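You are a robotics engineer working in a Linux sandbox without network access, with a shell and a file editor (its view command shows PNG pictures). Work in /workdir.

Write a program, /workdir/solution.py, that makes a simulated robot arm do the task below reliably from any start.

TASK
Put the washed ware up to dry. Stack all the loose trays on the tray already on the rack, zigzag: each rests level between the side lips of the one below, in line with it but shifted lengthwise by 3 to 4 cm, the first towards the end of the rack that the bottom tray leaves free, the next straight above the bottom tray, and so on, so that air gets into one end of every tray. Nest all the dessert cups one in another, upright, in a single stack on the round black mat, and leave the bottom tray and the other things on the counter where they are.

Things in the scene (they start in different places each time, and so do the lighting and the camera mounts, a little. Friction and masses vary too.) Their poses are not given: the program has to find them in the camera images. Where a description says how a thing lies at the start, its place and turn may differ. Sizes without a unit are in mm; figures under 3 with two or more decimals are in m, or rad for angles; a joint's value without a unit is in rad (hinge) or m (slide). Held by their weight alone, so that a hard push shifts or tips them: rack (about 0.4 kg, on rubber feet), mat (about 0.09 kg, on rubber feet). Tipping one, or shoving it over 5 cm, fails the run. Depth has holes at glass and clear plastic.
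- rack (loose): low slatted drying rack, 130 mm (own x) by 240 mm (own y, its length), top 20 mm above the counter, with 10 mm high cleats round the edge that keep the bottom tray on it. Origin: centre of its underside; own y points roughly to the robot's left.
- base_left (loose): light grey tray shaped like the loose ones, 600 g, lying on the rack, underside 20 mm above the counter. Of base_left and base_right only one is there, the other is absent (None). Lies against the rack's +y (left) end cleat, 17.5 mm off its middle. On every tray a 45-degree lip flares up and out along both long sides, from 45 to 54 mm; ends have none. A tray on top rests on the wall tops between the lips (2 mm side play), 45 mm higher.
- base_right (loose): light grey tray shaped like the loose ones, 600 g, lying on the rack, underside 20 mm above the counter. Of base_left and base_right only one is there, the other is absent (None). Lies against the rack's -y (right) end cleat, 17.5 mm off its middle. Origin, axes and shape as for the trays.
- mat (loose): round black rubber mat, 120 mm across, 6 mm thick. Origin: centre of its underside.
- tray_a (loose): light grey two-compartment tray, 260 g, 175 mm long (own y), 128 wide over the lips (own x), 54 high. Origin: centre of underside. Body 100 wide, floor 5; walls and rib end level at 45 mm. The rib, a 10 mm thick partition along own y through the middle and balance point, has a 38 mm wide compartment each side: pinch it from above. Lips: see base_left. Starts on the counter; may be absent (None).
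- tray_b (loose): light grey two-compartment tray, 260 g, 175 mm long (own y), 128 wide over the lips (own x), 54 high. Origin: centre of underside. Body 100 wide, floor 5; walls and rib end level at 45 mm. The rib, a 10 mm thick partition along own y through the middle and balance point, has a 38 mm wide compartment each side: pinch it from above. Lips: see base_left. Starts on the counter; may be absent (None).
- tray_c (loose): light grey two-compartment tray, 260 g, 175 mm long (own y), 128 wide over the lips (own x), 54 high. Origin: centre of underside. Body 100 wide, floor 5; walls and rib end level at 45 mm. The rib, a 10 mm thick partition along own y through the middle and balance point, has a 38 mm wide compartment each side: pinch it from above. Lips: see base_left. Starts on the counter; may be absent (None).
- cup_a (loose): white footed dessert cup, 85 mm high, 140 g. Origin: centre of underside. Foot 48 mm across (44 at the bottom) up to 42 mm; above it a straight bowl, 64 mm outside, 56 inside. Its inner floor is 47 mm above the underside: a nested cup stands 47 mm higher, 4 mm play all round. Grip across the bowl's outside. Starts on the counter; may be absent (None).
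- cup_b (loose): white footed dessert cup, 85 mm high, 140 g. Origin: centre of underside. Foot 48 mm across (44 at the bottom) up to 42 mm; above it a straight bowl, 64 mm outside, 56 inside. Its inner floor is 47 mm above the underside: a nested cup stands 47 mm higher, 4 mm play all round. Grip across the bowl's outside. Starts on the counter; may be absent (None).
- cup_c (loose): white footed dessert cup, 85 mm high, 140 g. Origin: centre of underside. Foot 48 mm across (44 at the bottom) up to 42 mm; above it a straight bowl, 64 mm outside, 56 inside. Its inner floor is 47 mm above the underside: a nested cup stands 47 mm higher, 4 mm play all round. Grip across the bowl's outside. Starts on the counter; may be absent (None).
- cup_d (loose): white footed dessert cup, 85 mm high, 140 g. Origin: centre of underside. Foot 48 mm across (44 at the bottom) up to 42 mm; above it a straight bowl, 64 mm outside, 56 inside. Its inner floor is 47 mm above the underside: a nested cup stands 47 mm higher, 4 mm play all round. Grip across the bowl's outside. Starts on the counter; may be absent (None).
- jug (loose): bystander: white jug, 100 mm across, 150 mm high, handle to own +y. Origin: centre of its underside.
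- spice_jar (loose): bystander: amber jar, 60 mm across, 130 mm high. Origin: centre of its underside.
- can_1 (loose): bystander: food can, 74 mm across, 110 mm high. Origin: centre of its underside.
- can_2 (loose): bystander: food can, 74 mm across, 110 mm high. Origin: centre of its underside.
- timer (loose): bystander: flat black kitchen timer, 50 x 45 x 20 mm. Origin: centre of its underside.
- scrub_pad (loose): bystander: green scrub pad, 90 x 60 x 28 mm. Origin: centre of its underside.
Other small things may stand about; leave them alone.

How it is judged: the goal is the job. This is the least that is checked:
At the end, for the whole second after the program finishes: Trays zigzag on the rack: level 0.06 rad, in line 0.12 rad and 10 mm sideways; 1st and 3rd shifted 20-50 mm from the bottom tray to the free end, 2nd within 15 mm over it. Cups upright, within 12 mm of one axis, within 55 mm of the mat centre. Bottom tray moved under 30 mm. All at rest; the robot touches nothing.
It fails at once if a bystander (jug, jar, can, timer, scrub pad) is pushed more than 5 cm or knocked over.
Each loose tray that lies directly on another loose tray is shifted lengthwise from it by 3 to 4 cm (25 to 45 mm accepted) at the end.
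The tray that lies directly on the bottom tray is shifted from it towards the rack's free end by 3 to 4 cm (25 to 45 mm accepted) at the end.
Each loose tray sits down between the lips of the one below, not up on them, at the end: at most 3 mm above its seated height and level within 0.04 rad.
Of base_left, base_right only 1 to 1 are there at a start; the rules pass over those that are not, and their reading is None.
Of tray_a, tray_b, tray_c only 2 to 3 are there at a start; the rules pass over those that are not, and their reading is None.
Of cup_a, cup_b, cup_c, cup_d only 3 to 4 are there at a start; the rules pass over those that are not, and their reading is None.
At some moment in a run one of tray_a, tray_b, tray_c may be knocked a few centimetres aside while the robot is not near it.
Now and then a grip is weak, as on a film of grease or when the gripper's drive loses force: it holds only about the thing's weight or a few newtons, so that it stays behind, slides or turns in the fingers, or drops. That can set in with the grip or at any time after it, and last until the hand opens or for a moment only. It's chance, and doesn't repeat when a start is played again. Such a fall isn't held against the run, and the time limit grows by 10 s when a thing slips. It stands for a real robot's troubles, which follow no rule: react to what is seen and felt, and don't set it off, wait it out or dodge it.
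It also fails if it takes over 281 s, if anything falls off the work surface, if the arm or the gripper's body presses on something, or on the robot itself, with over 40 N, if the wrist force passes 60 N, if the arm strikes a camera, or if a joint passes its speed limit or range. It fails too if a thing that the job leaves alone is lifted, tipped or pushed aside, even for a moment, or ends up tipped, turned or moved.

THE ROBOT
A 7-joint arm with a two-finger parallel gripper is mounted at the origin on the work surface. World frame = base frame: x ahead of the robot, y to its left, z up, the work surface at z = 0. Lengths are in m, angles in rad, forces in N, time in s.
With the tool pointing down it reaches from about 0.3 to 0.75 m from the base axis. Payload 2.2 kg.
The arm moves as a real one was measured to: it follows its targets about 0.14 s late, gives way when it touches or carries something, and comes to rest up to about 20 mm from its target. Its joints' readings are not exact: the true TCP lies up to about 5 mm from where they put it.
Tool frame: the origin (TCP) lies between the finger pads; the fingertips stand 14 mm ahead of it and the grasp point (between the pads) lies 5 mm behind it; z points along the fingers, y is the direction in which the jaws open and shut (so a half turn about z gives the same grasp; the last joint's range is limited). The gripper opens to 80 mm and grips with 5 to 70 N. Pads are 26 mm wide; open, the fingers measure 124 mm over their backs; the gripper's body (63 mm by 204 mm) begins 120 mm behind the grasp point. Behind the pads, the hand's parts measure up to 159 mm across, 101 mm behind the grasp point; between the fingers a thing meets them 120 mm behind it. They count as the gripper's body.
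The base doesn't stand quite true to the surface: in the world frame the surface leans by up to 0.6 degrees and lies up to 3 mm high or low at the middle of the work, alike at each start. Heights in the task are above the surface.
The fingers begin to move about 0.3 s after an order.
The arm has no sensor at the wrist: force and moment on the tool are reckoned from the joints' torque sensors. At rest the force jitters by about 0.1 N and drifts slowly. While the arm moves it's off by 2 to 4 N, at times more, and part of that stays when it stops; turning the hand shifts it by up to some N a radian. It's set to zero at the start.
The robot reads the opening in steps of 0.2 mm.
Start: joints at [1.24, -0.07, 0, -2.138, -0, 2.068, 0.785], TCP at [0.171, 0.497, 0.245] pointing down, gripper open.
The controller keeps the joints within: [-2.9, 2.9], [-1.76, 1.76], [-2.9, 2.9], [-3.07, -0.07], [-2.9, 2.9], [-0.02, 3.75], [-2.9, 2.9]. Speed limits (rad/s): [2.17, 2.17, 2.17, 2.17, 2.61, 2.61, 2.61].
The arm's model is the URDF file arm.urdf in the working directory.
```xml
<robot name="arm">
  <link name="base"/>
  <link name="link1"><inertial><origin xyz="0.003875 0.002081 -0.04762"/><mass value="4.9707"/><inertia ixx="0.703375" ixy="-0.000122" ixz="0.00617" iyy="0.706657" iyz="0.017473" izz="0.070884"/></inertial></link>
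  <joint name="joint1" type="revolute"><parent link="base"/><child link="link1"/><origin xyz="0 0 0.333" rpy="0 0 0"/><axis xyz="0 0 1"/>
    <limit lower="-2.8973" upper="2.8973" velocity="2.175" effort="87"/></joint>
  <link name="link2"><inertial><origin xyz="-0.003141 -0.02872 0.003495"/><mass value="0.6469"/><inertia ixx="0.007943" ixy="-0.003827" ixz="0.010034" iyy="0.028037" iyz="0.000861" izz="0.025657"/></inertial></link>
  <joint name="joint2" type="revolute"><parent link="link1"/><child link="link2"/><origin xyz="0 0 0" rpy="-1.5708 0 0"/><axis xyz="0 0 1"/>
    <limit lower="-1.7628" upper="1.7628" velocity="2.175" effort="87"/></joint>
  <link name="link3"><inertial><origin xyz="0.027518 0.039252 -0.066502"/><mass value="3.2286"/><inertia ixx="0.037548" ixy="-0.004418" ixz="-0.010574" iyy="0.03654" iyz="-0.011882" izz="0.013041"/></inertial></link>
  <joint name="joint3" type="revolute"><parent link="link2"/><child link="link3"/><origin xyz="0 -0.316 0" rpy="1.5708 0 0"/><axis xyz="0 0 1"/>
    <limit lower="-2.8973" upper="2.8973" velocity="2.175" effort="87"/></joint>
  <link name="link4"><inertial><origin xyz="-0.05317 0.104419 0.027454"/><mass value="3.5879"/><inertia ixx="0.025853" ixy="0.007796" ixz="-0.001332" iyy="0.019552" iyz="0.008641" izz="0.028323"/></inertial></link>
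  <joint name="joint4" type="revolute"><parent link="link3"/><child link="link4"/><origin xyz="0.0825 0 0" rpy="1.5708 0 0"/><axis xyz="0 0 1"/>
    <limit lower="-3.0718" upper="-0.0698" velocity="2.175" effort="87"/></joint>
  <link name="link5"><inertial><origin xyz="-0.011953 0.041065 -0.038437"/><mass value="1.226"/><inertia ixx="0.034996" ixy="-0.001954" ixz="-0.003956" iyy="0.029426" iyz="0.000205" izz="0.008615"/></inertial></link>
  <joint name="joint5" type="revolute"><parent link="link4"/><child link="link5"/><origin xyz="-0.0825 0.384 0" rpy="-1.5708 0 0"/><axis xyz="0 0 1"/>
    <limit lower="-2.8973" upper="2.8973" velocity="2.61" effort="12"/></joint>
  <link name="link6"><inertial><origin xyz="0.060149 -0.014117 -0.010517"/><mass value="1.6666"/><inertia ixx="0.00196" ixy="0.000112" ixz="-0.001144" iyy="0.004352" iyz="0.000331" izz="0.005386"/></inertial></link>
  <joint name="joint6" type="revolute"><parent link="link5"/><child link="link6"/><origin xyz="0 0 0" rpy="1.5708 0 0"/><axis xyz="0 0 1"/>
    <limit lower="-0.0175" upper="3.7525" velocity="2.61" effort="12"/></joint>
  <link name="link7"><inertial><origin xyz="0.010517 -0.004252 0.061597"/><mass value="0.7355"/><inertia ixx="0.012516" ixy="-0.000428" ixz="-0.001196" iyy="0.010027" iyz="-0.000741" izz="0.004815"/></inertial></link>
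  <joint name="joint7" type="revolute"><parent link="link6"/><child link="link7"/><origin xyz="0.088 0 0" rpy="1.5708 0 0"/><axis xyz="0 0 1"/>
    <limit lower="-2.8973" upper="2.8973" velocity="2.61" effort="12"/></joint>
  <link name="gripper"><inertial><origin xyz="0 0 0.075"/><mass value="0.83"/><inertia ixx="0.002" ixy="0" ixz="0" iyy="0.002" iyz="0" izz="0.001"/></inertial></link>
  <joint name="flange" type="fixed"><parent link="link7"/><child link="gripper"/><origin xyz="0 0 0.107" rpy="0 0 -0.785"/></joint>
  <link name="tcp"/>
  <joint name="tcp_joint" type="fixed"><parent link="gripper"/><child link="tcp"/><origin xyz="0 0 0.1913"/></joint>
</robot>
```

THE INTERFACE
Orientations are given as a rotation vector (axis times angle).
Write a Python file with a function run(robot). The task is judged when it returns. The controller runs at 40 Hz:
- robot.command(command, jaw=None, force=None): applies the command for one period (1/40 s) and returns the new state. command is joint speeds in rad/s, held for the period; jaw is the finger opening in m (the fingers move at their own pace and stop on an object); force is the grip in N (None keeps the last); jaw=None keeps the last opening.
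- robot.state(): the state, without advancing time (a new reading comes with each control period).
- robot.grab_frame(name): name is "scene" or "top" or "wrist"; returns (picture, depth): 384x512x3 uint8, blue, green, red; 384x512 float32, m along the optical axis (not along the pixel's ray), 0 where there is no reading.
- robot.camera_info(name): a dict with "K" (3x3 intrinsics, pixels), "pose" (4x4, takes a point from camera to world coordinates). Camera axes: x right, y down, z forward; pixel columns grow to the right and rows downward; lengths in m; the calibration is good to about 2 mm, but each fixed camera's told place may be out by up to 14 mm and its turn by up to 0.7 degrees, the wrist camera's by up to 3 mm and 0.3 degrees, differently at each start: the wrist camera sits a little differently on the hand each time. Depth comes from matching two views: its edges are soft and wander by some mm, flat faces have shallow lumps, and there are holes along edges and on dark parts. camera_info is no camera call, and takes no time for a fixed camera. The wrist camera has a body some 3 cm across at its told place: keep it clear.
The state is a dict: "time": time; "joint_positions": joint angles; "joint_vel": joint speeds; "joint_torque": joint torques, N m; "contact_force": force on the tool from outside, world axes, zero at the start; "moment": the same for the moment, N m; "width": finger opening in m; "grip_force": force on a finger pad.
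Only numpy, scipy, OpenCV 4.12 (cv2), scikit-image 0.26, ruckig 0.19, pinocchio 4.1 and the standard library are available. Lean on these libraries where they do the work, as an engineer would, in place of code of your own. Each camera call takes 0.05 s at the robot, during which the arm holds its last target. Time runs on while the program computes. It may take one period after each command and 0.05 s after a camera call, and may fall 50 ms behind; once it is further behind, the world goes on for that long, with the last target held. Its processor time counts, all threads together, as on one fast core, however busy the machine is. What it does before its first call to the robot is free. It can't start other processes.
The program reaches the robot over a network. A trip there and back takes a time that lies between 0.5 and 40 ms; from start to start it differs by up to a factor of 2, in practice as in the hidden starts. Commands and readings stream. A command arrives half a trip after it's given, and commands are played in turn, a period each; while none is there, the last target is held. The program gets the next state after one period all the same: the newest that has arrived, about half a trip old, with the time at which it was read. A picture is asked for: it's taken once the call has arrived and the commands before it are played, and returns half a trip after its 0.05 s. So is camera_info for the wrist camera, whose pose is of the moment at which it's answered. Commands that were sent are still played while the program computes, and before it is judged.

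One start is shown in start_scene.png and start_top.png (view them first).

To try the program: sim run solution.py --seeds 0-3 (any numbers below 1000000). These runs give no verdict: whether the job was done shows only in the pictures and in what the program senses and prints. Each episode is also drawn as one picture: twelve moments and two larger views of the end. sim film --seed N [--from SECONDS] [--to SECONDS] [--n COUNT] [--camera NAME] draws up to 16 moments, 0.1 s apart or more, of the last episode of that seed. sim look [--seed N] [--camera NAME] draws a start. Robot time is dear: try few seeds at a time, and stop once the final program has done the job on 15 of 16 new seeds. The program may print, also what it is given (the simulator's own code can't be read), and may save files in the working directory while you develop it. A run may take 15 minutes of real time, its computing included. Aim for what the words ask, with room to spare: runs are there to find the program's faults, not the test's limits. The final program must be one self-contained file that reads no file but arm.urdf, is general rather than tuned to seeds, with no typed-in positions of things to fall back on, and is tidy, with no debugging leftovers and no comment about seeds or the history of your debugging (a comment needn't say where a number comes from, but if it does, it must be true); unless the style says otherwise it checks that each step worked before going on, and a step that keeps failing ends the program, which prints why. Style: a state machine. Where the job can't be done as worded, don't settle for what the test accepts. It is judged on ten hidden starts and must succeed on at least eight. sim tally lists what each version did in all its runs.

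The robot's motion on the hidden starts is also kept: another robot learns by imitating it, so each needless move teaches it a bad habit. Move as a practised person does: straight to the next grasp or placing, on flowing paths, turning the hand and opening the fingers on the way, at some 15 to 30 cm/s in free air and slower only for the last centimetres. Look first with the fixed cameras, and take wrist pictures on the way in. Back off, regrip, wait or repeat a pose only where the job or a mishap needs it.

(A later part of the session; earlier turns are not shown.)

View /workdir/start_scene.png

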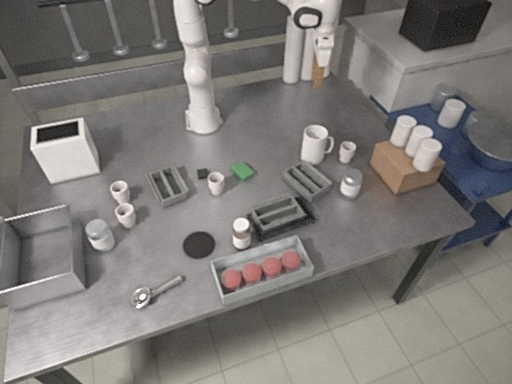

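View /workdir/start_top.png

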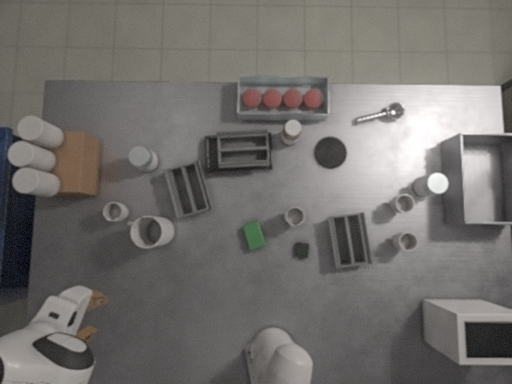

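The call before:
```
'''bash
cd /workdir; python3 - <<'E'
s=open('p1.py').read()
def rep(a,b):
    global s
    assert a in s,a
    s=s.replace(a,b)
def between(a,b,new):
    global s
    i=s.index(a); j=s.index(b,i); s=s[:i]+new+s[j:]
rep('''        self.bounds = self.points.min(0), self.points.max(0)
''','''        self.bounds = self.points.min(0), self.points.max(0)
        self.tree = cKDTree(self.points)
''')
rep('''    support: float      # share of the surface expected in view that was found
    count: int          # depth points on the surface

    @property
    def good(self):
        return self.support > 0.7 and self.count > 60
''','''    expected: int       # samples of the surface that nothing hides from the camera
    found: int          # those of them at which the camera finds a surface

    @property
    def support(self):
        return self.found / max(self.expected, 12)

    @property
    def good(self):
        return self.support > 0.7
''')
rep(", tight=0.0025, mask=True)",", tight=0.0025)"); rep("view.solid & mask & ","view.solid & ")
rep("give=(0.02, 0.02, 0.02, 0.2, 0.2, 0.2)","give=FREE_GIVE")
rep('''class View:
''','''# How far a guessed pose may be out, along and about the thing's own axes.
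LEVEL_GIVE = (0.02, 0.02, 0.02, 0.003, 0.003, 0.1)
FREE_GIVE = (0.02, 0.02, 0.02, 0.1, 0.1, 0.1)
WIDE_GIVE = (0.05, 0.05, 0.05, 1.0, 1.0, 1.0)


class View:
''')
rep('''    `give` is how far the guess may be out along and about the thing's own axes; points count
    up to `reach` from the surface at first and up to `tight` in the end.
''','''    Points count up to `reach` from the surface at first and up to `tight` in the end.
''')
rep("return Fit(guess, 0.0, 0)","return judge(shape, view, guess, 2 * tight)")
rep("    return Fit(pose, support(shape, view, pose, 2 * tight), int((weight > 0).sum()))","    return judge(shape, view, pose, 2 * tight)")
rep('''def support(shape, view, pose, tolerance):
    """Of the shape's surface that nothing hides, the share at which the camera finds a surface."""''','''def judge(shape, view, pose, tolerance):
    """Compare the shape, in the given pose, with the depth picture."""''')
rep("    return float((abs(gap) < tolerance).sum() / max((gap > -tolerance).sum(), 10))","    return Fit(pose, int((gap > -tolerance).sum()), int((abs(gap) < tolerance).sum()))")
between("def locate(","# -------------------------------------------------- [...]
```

```text
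seed 4: ran (61.24 s, 0.87 s of it while the program computed)
  peaks (forces smoothed over 0.04 s; joint_speed as a share of its limit): {'wrist_N': 6.84, 'joint_speed': 0.72}
  printed:
    tag 18975308
       0.0 s  found 3 loose trays and 3 cups
       0.0 s  DBG grasp tray [ 0.48   0.255  0.027  0.668 -0.    -0.   ] cost 3.0
       2.7 s  DBG seen [10.  -0.5 -1.9] s 0.96 n 616
       4.2 s  DBG placing [ 0.537 -0.007  0.089 -1.712  0.004  0.012] cost 3.3
       7.0 s  DBG below [4.2 0.4 0.9] s 0.91 n 96
       8.2 s  DBG seat touched True err [ 1.1  0.1 -0.3  0.6  0.6 -0.9]
       9.2 s  DBG seated? [ 1.8  0.9 -0.1] lean 0.005 yaw 0.005
       9.2 s  a tray is in its place
       9.2 s  DBG grasp tray [ 0.417 -0.212  0.024 -0.314 -0.008  0.007] cost 3.1
      10.8 s  DBG seen [4.4 0.2 0.4] s 0.96 n 608
      12.4 s  DBG placing [ 0.539 -0.04   0.134  1.46  -0.006 -0.007] cost 1.7
      14.8 s  DBG below [ 0.4  0.3 -0.6] s 0.93 n 100
      16.0 s  DBG seat touched True err [-0.2 -0.   0.4 -0.4  0.4  0.1]
      17.1 s  DBG seated? [ 0.6 -1.3  2.1] lean 0.007 yaw 0.003
      17.1 s  a tray is in its place
      17.1 s  DBG grasp tray [ 0.672 -0.216  0.025  0.737 -0.01  -0.003] cost 5.8
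      18.4 s  DBG seen [4.7 1.1 1. ] s 0.95 n 592
      20.0 s  DBG placing [ 0.543 -0.007  0.182 -1.683  0.005  0.009] cost 3.0
      23.2 s  DBG below [ 0.7 -0.5 -1.9] s 0.91 n 96
      24.4 s  DBG seat touched True err [ 0.5  0.2  0.1 -1.2 -0.4  2.2]
      25.5 s  DBG seated? [1.2 0.9 1.8] lean 0.006 yaw 0.002
      25.5 s  a tray is in its place
      25.5 s  DBG grasp cup [ 0.538 -0.357  0.058 -1.72   0.006  0.009] cost 0.0
      27.3 s  DBG seen [11.3 -1.8  3.2] s 0.94 n 91
      28.8 s  DBG placing [ 0.649  0.196  0.066 -1.271  0.005  0.013] cost 0.4
      33.3 s  DBG seat touched True err [ 0.1 -0.  -0.2 -1.5  0.7  0.4]
      34.4 s  DBG seated? [ 0.5  0.1 -0.2] lean 0.005 yaw 0.451
      34.4 s  a cup is in its place
      34.4 s  DBG grasp cup [ 0.459  0.501  0.061 -0.673 -0.005  0.009] cost 0.7
      36.2 s  DBG seen [-3.   0.3  1.5] s 0.92 n 88
      37.8 s  DBG placing [ 0.649  0.195  0.115 -0.673 -0.005  0.01 ] cost 0.0
      38.5 s  the cup slips
      40.5 s  found the cup at [0.458 0.502 0.001], leaning 0.01 rad
      40.5 s  DBG seated? [-39.7 360.  -52.6] lean 0.003 yaw -0.508
      40.5 s  DBG grasp cup [ 0.457  0.502  0.063 -0.581 -0.008  0.006] cost 0.1
      40.9 s  DBG seen [ 0.1  1.5 -0.7] s 0.94 n 92
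      42.5 s  DBG placing [ 0.649  0.195  0.115 -0.581 -0.005  0.01 ] cost 0.0
      44.9 s  DBG below [0.6 0.  0.2] s 0.85 n 22
      46.6 s  DBG seat touched True err [ 0.5  0.3 -0.3  3.2 -0.8  1.5]
      47.7 s  DBG seated? [0.9 0.2 1.4] lean 0.001 yaw -0.510
      47.7 s  a cup is in its place
      47.7 s  DBG grasp cup [ 0.349 -0.473  0.056 -0.524 -0.006  0.008] cost 0.1
      51.1 s  DBG seen [12.7 19.7  3.7] s 0.93 n 86
      52.8 s  DBG placing [ 0.651  0.195  0.163 -0.524 -0.009  0.014] cost 0.0
      56.4 s  DBG below [ 0.3  0.8 -1.3] s 0.90 n 19
      58.1 s  DBG seat touched True err [ 0.8  0.2 -0.3  0.  -1.9  1.5]
      59.1 s  DBG seated? [ 1.3  0.4 -0.2] lean 0.006 yaw 0.057
      59.1 s  a cup is in its place
      59.6 s  DBG final [-3.1 -2.  -2.5] s 0.85 n 738
      59.6 s  all trays and cups are stacked
seed 5: ran (64.49 s, 0.58 s of it while the program computed)
  peaks (forces smoothed over 0.04 s; joint_speed as a share of its limit): {'wrist_N': 7.87, 'joint_speed': 0.63}
  printed:
    tag 18975407
       0.0 s  found 3 loose trays and 4 cups
       0.0 s  DBG grasp tray [ 0.635  0.26   0.027  1.506 -0.    -0.   ] cost 0.3
       3.0 s  DBG seen [7.5 5.  2.8] s 0.96 n 600
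       4.5 s  DBG placing [ 0.622  0.006  0.093  1.5   -0.004 -0.013] cost 0.0
       6.7 s  DBG below [-1.   0.5 -0.6] s 0.94 n 103
       8.1 s  DBG seat touched True err [ 1.3  0.3 -0.   4.3 -0.4  0.8]
       9.2 s  DBG seated? [-1.7  0.5  1.7] lean 0.003 yaw 0.009
       9.2 s  a tray is in its place
       9.2 s  DBG grasp tray [ 0.662 -0.266  0.029 -1.568  0.002  0.013] cost 3.1
      12.0 s  DBG seen [ 4.8 -2.7 -0.3] s 0.94 n 578
      13.5 s  DBG placing [ 0.626  0.039  0.139 -1.618  0.003  0.014] cost 0.7
      15.9 s  DBG below [ 1.   4.1 -1.4] s 0.96 n 130
      17.1 s  DBG seat touched True err [ 0.1 -0.5 -0.4 -2.2 -1.6 -0.1]
      18.2 s  DBG seated? [-0.5  0.3  1.3] lean 0.002 yaw -0.001
      18.2 s  a tray is in its place
      18.2 s  DBG grasp tray [ 4.390e-01 -2.310e-01  2.600e-02 -1.502e+00  1.000e-03  1.300e-02] cost 3.1
      19.9 s  DBG seen [ 4.  -9.2 -1.4] s 0.95 n 605
      21.5 s  DBG placing [ 6.230e-01  1.000e-03  1.830e-01  1.506e+00 -2.000e-03 -1.100e-02] cost 3.0
      24.6 s  DBG below [-1.7 -4.  -1.6] s 0.96 n 129
      26.1 s  DBG seat touched True err [ 0.5  0.1 -0.1 -4.7  0.4 -1.5]
      27.2 s  DBG seated? [-1.3  0.6  0. ] lean 0.004 yaw -0.005
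      27.2 s  a tray is in its place
      27.2 s  DBG grasp cup [ 4.360e-01  1.000e-03  6.100e-02  1.571e+00 -2.000e-03 -1.300e-02] cost 0.8
      28.5 s  DBG seen [ 2.3 -1.7 -1.1] s 0.92 n 90
      30.0 s  DBG placing [ 0.471  0.261  0.067  1.571 -0.002 -0.012] cost 0.0
      33.2 s  DBG seat touched True err [-0.7 -1.   0.6 -1.1  1.6 -2.5]
      34.2 s  DBG seated? [-0.2 -1.   0.8] lean 0.002 yaw -0.003
      34.2 s  a cup is in its place
      34.2 s  DBG grasp cup [ 0.495  0.419  0.063  0.823 -0.01  -0.008] cost 0.7
      35.1 s  DBG seen [-0.9  1.1  0.4] s 0.91 n 96
      36.6 s  DBG placing [ 0.47   0.26   0.114  0.823 -0.011 -0.008] cost 0.0
      38.0 s  DBG below [ 1.  -1.6  0.1] s 0.89 n 39
      40.1 s  DBG seat touched True err [ 0.8  1.  -0.3 -0.6 -3.3  0.4]
      41.2 s  DBG seated? [1.7 1.1 1.5] lean 0.003 yaw 0.001
      41.2 s  a cup is in its place
      41.2 s  DBG grasp cup [ 0.458 -0.408  0.061  0.823 -0.01  -0.008] cost 0.7
      44.2 s  DBG seen [ 9.9 -5.9  0.9] s 0.96 n 99
      45.7 s  DBG placing [ 0.472  0.26   0.163  0.822 -0.011 -0.008] cost 0.0
      48.9 s  DBG below [-0.  -0.7 -1.3] s 0.77 n 20
      50.6 s  DBG seat touched True err [ 0.9  0.6 -0.5  0.1 -2.6 -1.2]
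      51.7 s  DBG seated? [1.5 0.8 1.2] lean 0.001 yaw -0.001
      51.7 s  a cup is in its place
      51.7 s  DBG grasp cup [ 0.574 -0.415  0.062  0.823 -0.01  -0.008] cost 0.0
      54.7 s  DBG seen [11.1 -4.3 -0.4] s 0.93 n 92
      56.2 s  DBG placing [ 0.473  0.259  0.21   0.823 -0.01  -0.008] cost 0.0
      59.6 s  DBG below [-0.5 -0.1 -1.2] s 0.85 n 22
      61.3 s  DBG seat touched True err [ 1.   0.7 -0.4 -0.  -3.  -0.8]
      62.4 s  DBG seated? [ 1.7  0.8 -0.3] lean 0.002 yaw 0.002
      62.4 s  a cup is in its place
      62.8 s  DBG final [-1.4 -6.5  0.6] s 0.74 n 694
      62.8 s  all trays and cups are stacked
seed 6: ran (53.73 s, 0.49 s of it while the program computed)
  peaks (forces smoothed over 0.04 s; joint_speed as a share of its limit): {'wrist_N': 6.78, 'joint_speed': 0.64}
  printed:
    tag 18975479
       0.0 s  found 2 loose trays and 4 cups
       0.0 s  DBG grasp tray [ 0.392 -0.176  0.027 -0.307 -0.     0.   ] cost 3.4
       3.6 s  DBG seen [12.5 -0.8 -0.4] s 0.95 n 626
       5.1 s  DBG placing [ 0.709  0.077  0.093  1.507 -0.003 -0.008] cost 1.8
       7.6 s  DBG below [0.1 1.8 1.6] s 0.92 n 94
       8.9 s  DBG seat touched True err [-2.1 -0.4  0.2  0.2  0.6 -0.9]
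       9.9 s  DBG seated? [1.7 1.8 1.9] lean 0.005 yaw 0.001
       9.9 s  a tray is in its place
       9.9 s  DBG grasp tray [ 0.675 -0.232  0.03  -0.938 -0.004  0.009] cost 3.1
      12.3 s  DBG seen [-3.4 -1.1 -0.4] s 0.95 n 601
      13.8 s  DBG placing [ 0.709  0.107  0.143 -1.591  0.002  0.011] cost 1.9
      16.3 s  DBG below [ 1.2 -1.1 -2.2] s 0.94 n 96
      17.6 s  DBG seat touched True err [ 0.4 -0.1  0.5  0.1 -0.6  2.6]
      18.6 s  DBG seated? [-1.3 -1.4  2.2] lean 0.007 yaw -0.002
      18.6 s  a tray is in its place
      18.6 s  DBG grasp cup [ 0.448  0.003  0.063 -1.571  0.002  0.01 ] cost 0.0
      20.3 s  DBG seen [-3.   0.3  0.5] s 0.96 n 90
      21.8 s  DBG placing [ 0.552  0.155  0.068 -0.671 -0.006  0.007] cost 0.9
      24.1 s  DBG seat touched True err [ 0.9 -1.4 -0.   4.7 -5.5 -2.3]
      25.1 s  DBG seated? [ 0.8 -1.6  1.9] lean 0.003 yaw 0.901
      25.1 s  a cup is in its place
      25.1 s  DBG grasp cup [ 0.509  0.445  0.064 -0.673 -0.006  0.008] cost 0.0
      26.5 s  DBG seen [ 0.2 -0.2  2. ] s 0.93 n 85
      28.0 s  DBG placing [ 0.553  0.153  0.119 -0.674 -0.011  0.008] cost 0.0
      29.6 s  DBG below [ 0.6  0.2 -1.3] s 0.89 n 31
      31.7 s  DBG seat touched True err [ 0.7  0.7 -0.3 -1.   0.4  3.2]
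      32.7 s  DBG seated? [ 1.6 -0.4  1.2] lean 0.004 yaw -0.903
      32.7 s  a cup is in its place
      32.7 s  DBG grasp cup [ 0.498 -0.351  0.062 -0.673 -0.006  0.008] cost 0.0
      35.1 s  DBG seen [-2.2 -2.4  1.6] s 0.95 n 88
      36.7 s  DBG placing [ 0.553  0.154  0.166 -0.676 -0.006  0.013] cost 0.0
      39.1 s  DBG below [ 0.6  0.4 -1.5] s 0.85 n 28
      40.8 s  DBG seat touched True err [ 1.2 -0.2 -0.1 -1.4 -4.6  0.8]
      41.9 s  DBG seated? [ 1.1 -0.3  1.5] lean 0.004 yaw -0.002
      41.9 s  a cup is in its place
      41.9 s  DBG grasp cup [ 0.348 -0.391  0.061 -0.673 -0.006  0.008] cost 0.0
      44.6 s  DBG seen [ 1.4 -1.1  1. ] s 0.92 n 88
      46.1 s  DBG placing [ 0.555  0.154  0.213 -0.676 -0.007  0.012] cost 0.0
      48.8 s  DBG below [ 0.8  0.5 -1.5] s 0.88 n 28
      50.5 s  DBG seat touched True err [ 1.1 -0.1 -0.  -2.1 -2.4  1.8]
      51.5 s  DBG seated? [ 1.1 -0.2  1.5] lean 0.003 yaw -0.000
      51.5 s  a cup is in its place
      52.0 s  DBG final [ 4.5  8.9 -2.6] s 0.85 n 481
      52.0 s  all trays and cups are stacked
seed 7: ran (42.31 s, 1.12 s of it while the program computed)
  peaks (forces smoothed over 0.04 s; joint_speed as a share of its limit): {'wrist_N': 6.65, 'joint_speed': 0.65}
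  printed:
    tag 18975273
       0.0 s  found 2 loose trays and 3 cups
       0.0 s  DBG grasp tray [ 0.324  0.368  0.028  1.01  -0.    -0.   ] cost 2.9
       2.3 s  DBG seen [17.1  3.6 -0.4] s 0.96 n 664
       4.0 s  DBG placing [ 0.534  0.104  0.092 -1.642  0.003  0.011] cost 4.9
       6.9 s  DBG below [ 1.5 -1.   0.6] s 0.93 n 119
       8.2 s  DBG seat touched True err [ 0.5  0.4 -0.1 -0.9  2.5  2.1]
       9.2 s  DBG seated? [1.1 0.6 0.2] lean 0.003 yaw -0.002
       9.2 s  a tray is in its place
       9.2 s  DBG grasp tray [ 0.584  0.326  0.03  -0.807 -0.005  0.008] cost 3.1
      10.6 s  DBG seen [0.4 1.  0.6] s 0.95 n 597
      12.1 s  DBG placing [ 0.534  0.071  0.139  1.493 -0.005 -0.009] cost 2.3
      14.9 s  DBG below [-0.9 -1.1 -0.7] s 0.94 n 96
      16.0 s  DBG seat touched True err [-0.3  0.3  0.4  2.  -2.6  1.2]
      17.1 s  DBG seated? [ 0.9 -0.9  0.7] lean 0.007 yaw 0.001
      17.1 s  a tray is in its place
      17.1 s  DBG grasp cup [ 0.517  0.468  0.064  0.673 -0.009 -0.004] cost 0.8
      19.1 s  DBG seen [1.4 1.2 1.8] s 0.95 n 90
      20.6 s  DBG placing [ 0.6   -0.256  0.069  0.673 -0.01  -0.008] cost 0.0
      25.1 s  DBG seat touched True err [-0.4  0.7  0.1  5.5 -1.   0.2]
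      26.1 s  DBG seated? [-0.4  0.4  0.3] lean 0.009 yaw 0.006
      26.1 s  a cup is in its place
      26.1 s  DBG grasp cup [ 0.536 -0.363  0.063  0.673 -0.009 -0.004] cost 0.0
      26.9 s  DBG seen [-2.3  0.2  1.8] s 0.93 n 82
      28.4 s  DBG placing [ 0.6   -0.256  0.117  0.673 -0.011 -0.004] cost 0.0
      29.7 s  DBG below [-0.5 -0.7  0. ] s 0.88 n 36
      31.3 s  DBG seat touched True err [ 0.7 -0.2 -0.2 -0.6 -1.  -2.3]
      32.4 s  DBG seated? [ 0.8 -0.9 -0. ] lean 0.010 yaw -0.006
      32.4 s  a cup is in its place
      32.4 s  DBG grasp cup [ 0.367 -0.3    0.061  0.673 -0.009 -0.004] cost 0.0
      33.8 s  DBG seen [1.5 2.1 1.2] s 0.92 n 93
      35.4 s  DBG placing [ 0.599 -0.258  0.164  0.673 -0.009 -0.004] cost 0.0
      36.9 s  DBG below [-0.8 -0.5  0.3] s 0.85 n 22
      39.0 s  DBG seat touched True err [ 0.8 -0.3 -0.6 -0.  -1.5 -2.6]
      40.0 s  DBG seated? [ 0.9 -1.   1.1] lean 0.008 yaw -0.004
      40.0 s  a cup is in its place
      40.5 s  DBG final [ -7.6 -11.1  -0.5] s 0.86 n 737
      40.5 s  all trays and cups are stacked
seed 4 drawn, picture: /workdir/pics/film_22_4.png
seed 5 drawn, picture: /workdir/pics/film_22_5.png
seed 6 drawn, picture: /workdir/pics/film_22_6.png
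seed 7 drawn, picture: /workdir/pics/film_22_7.png
4 run
28
```

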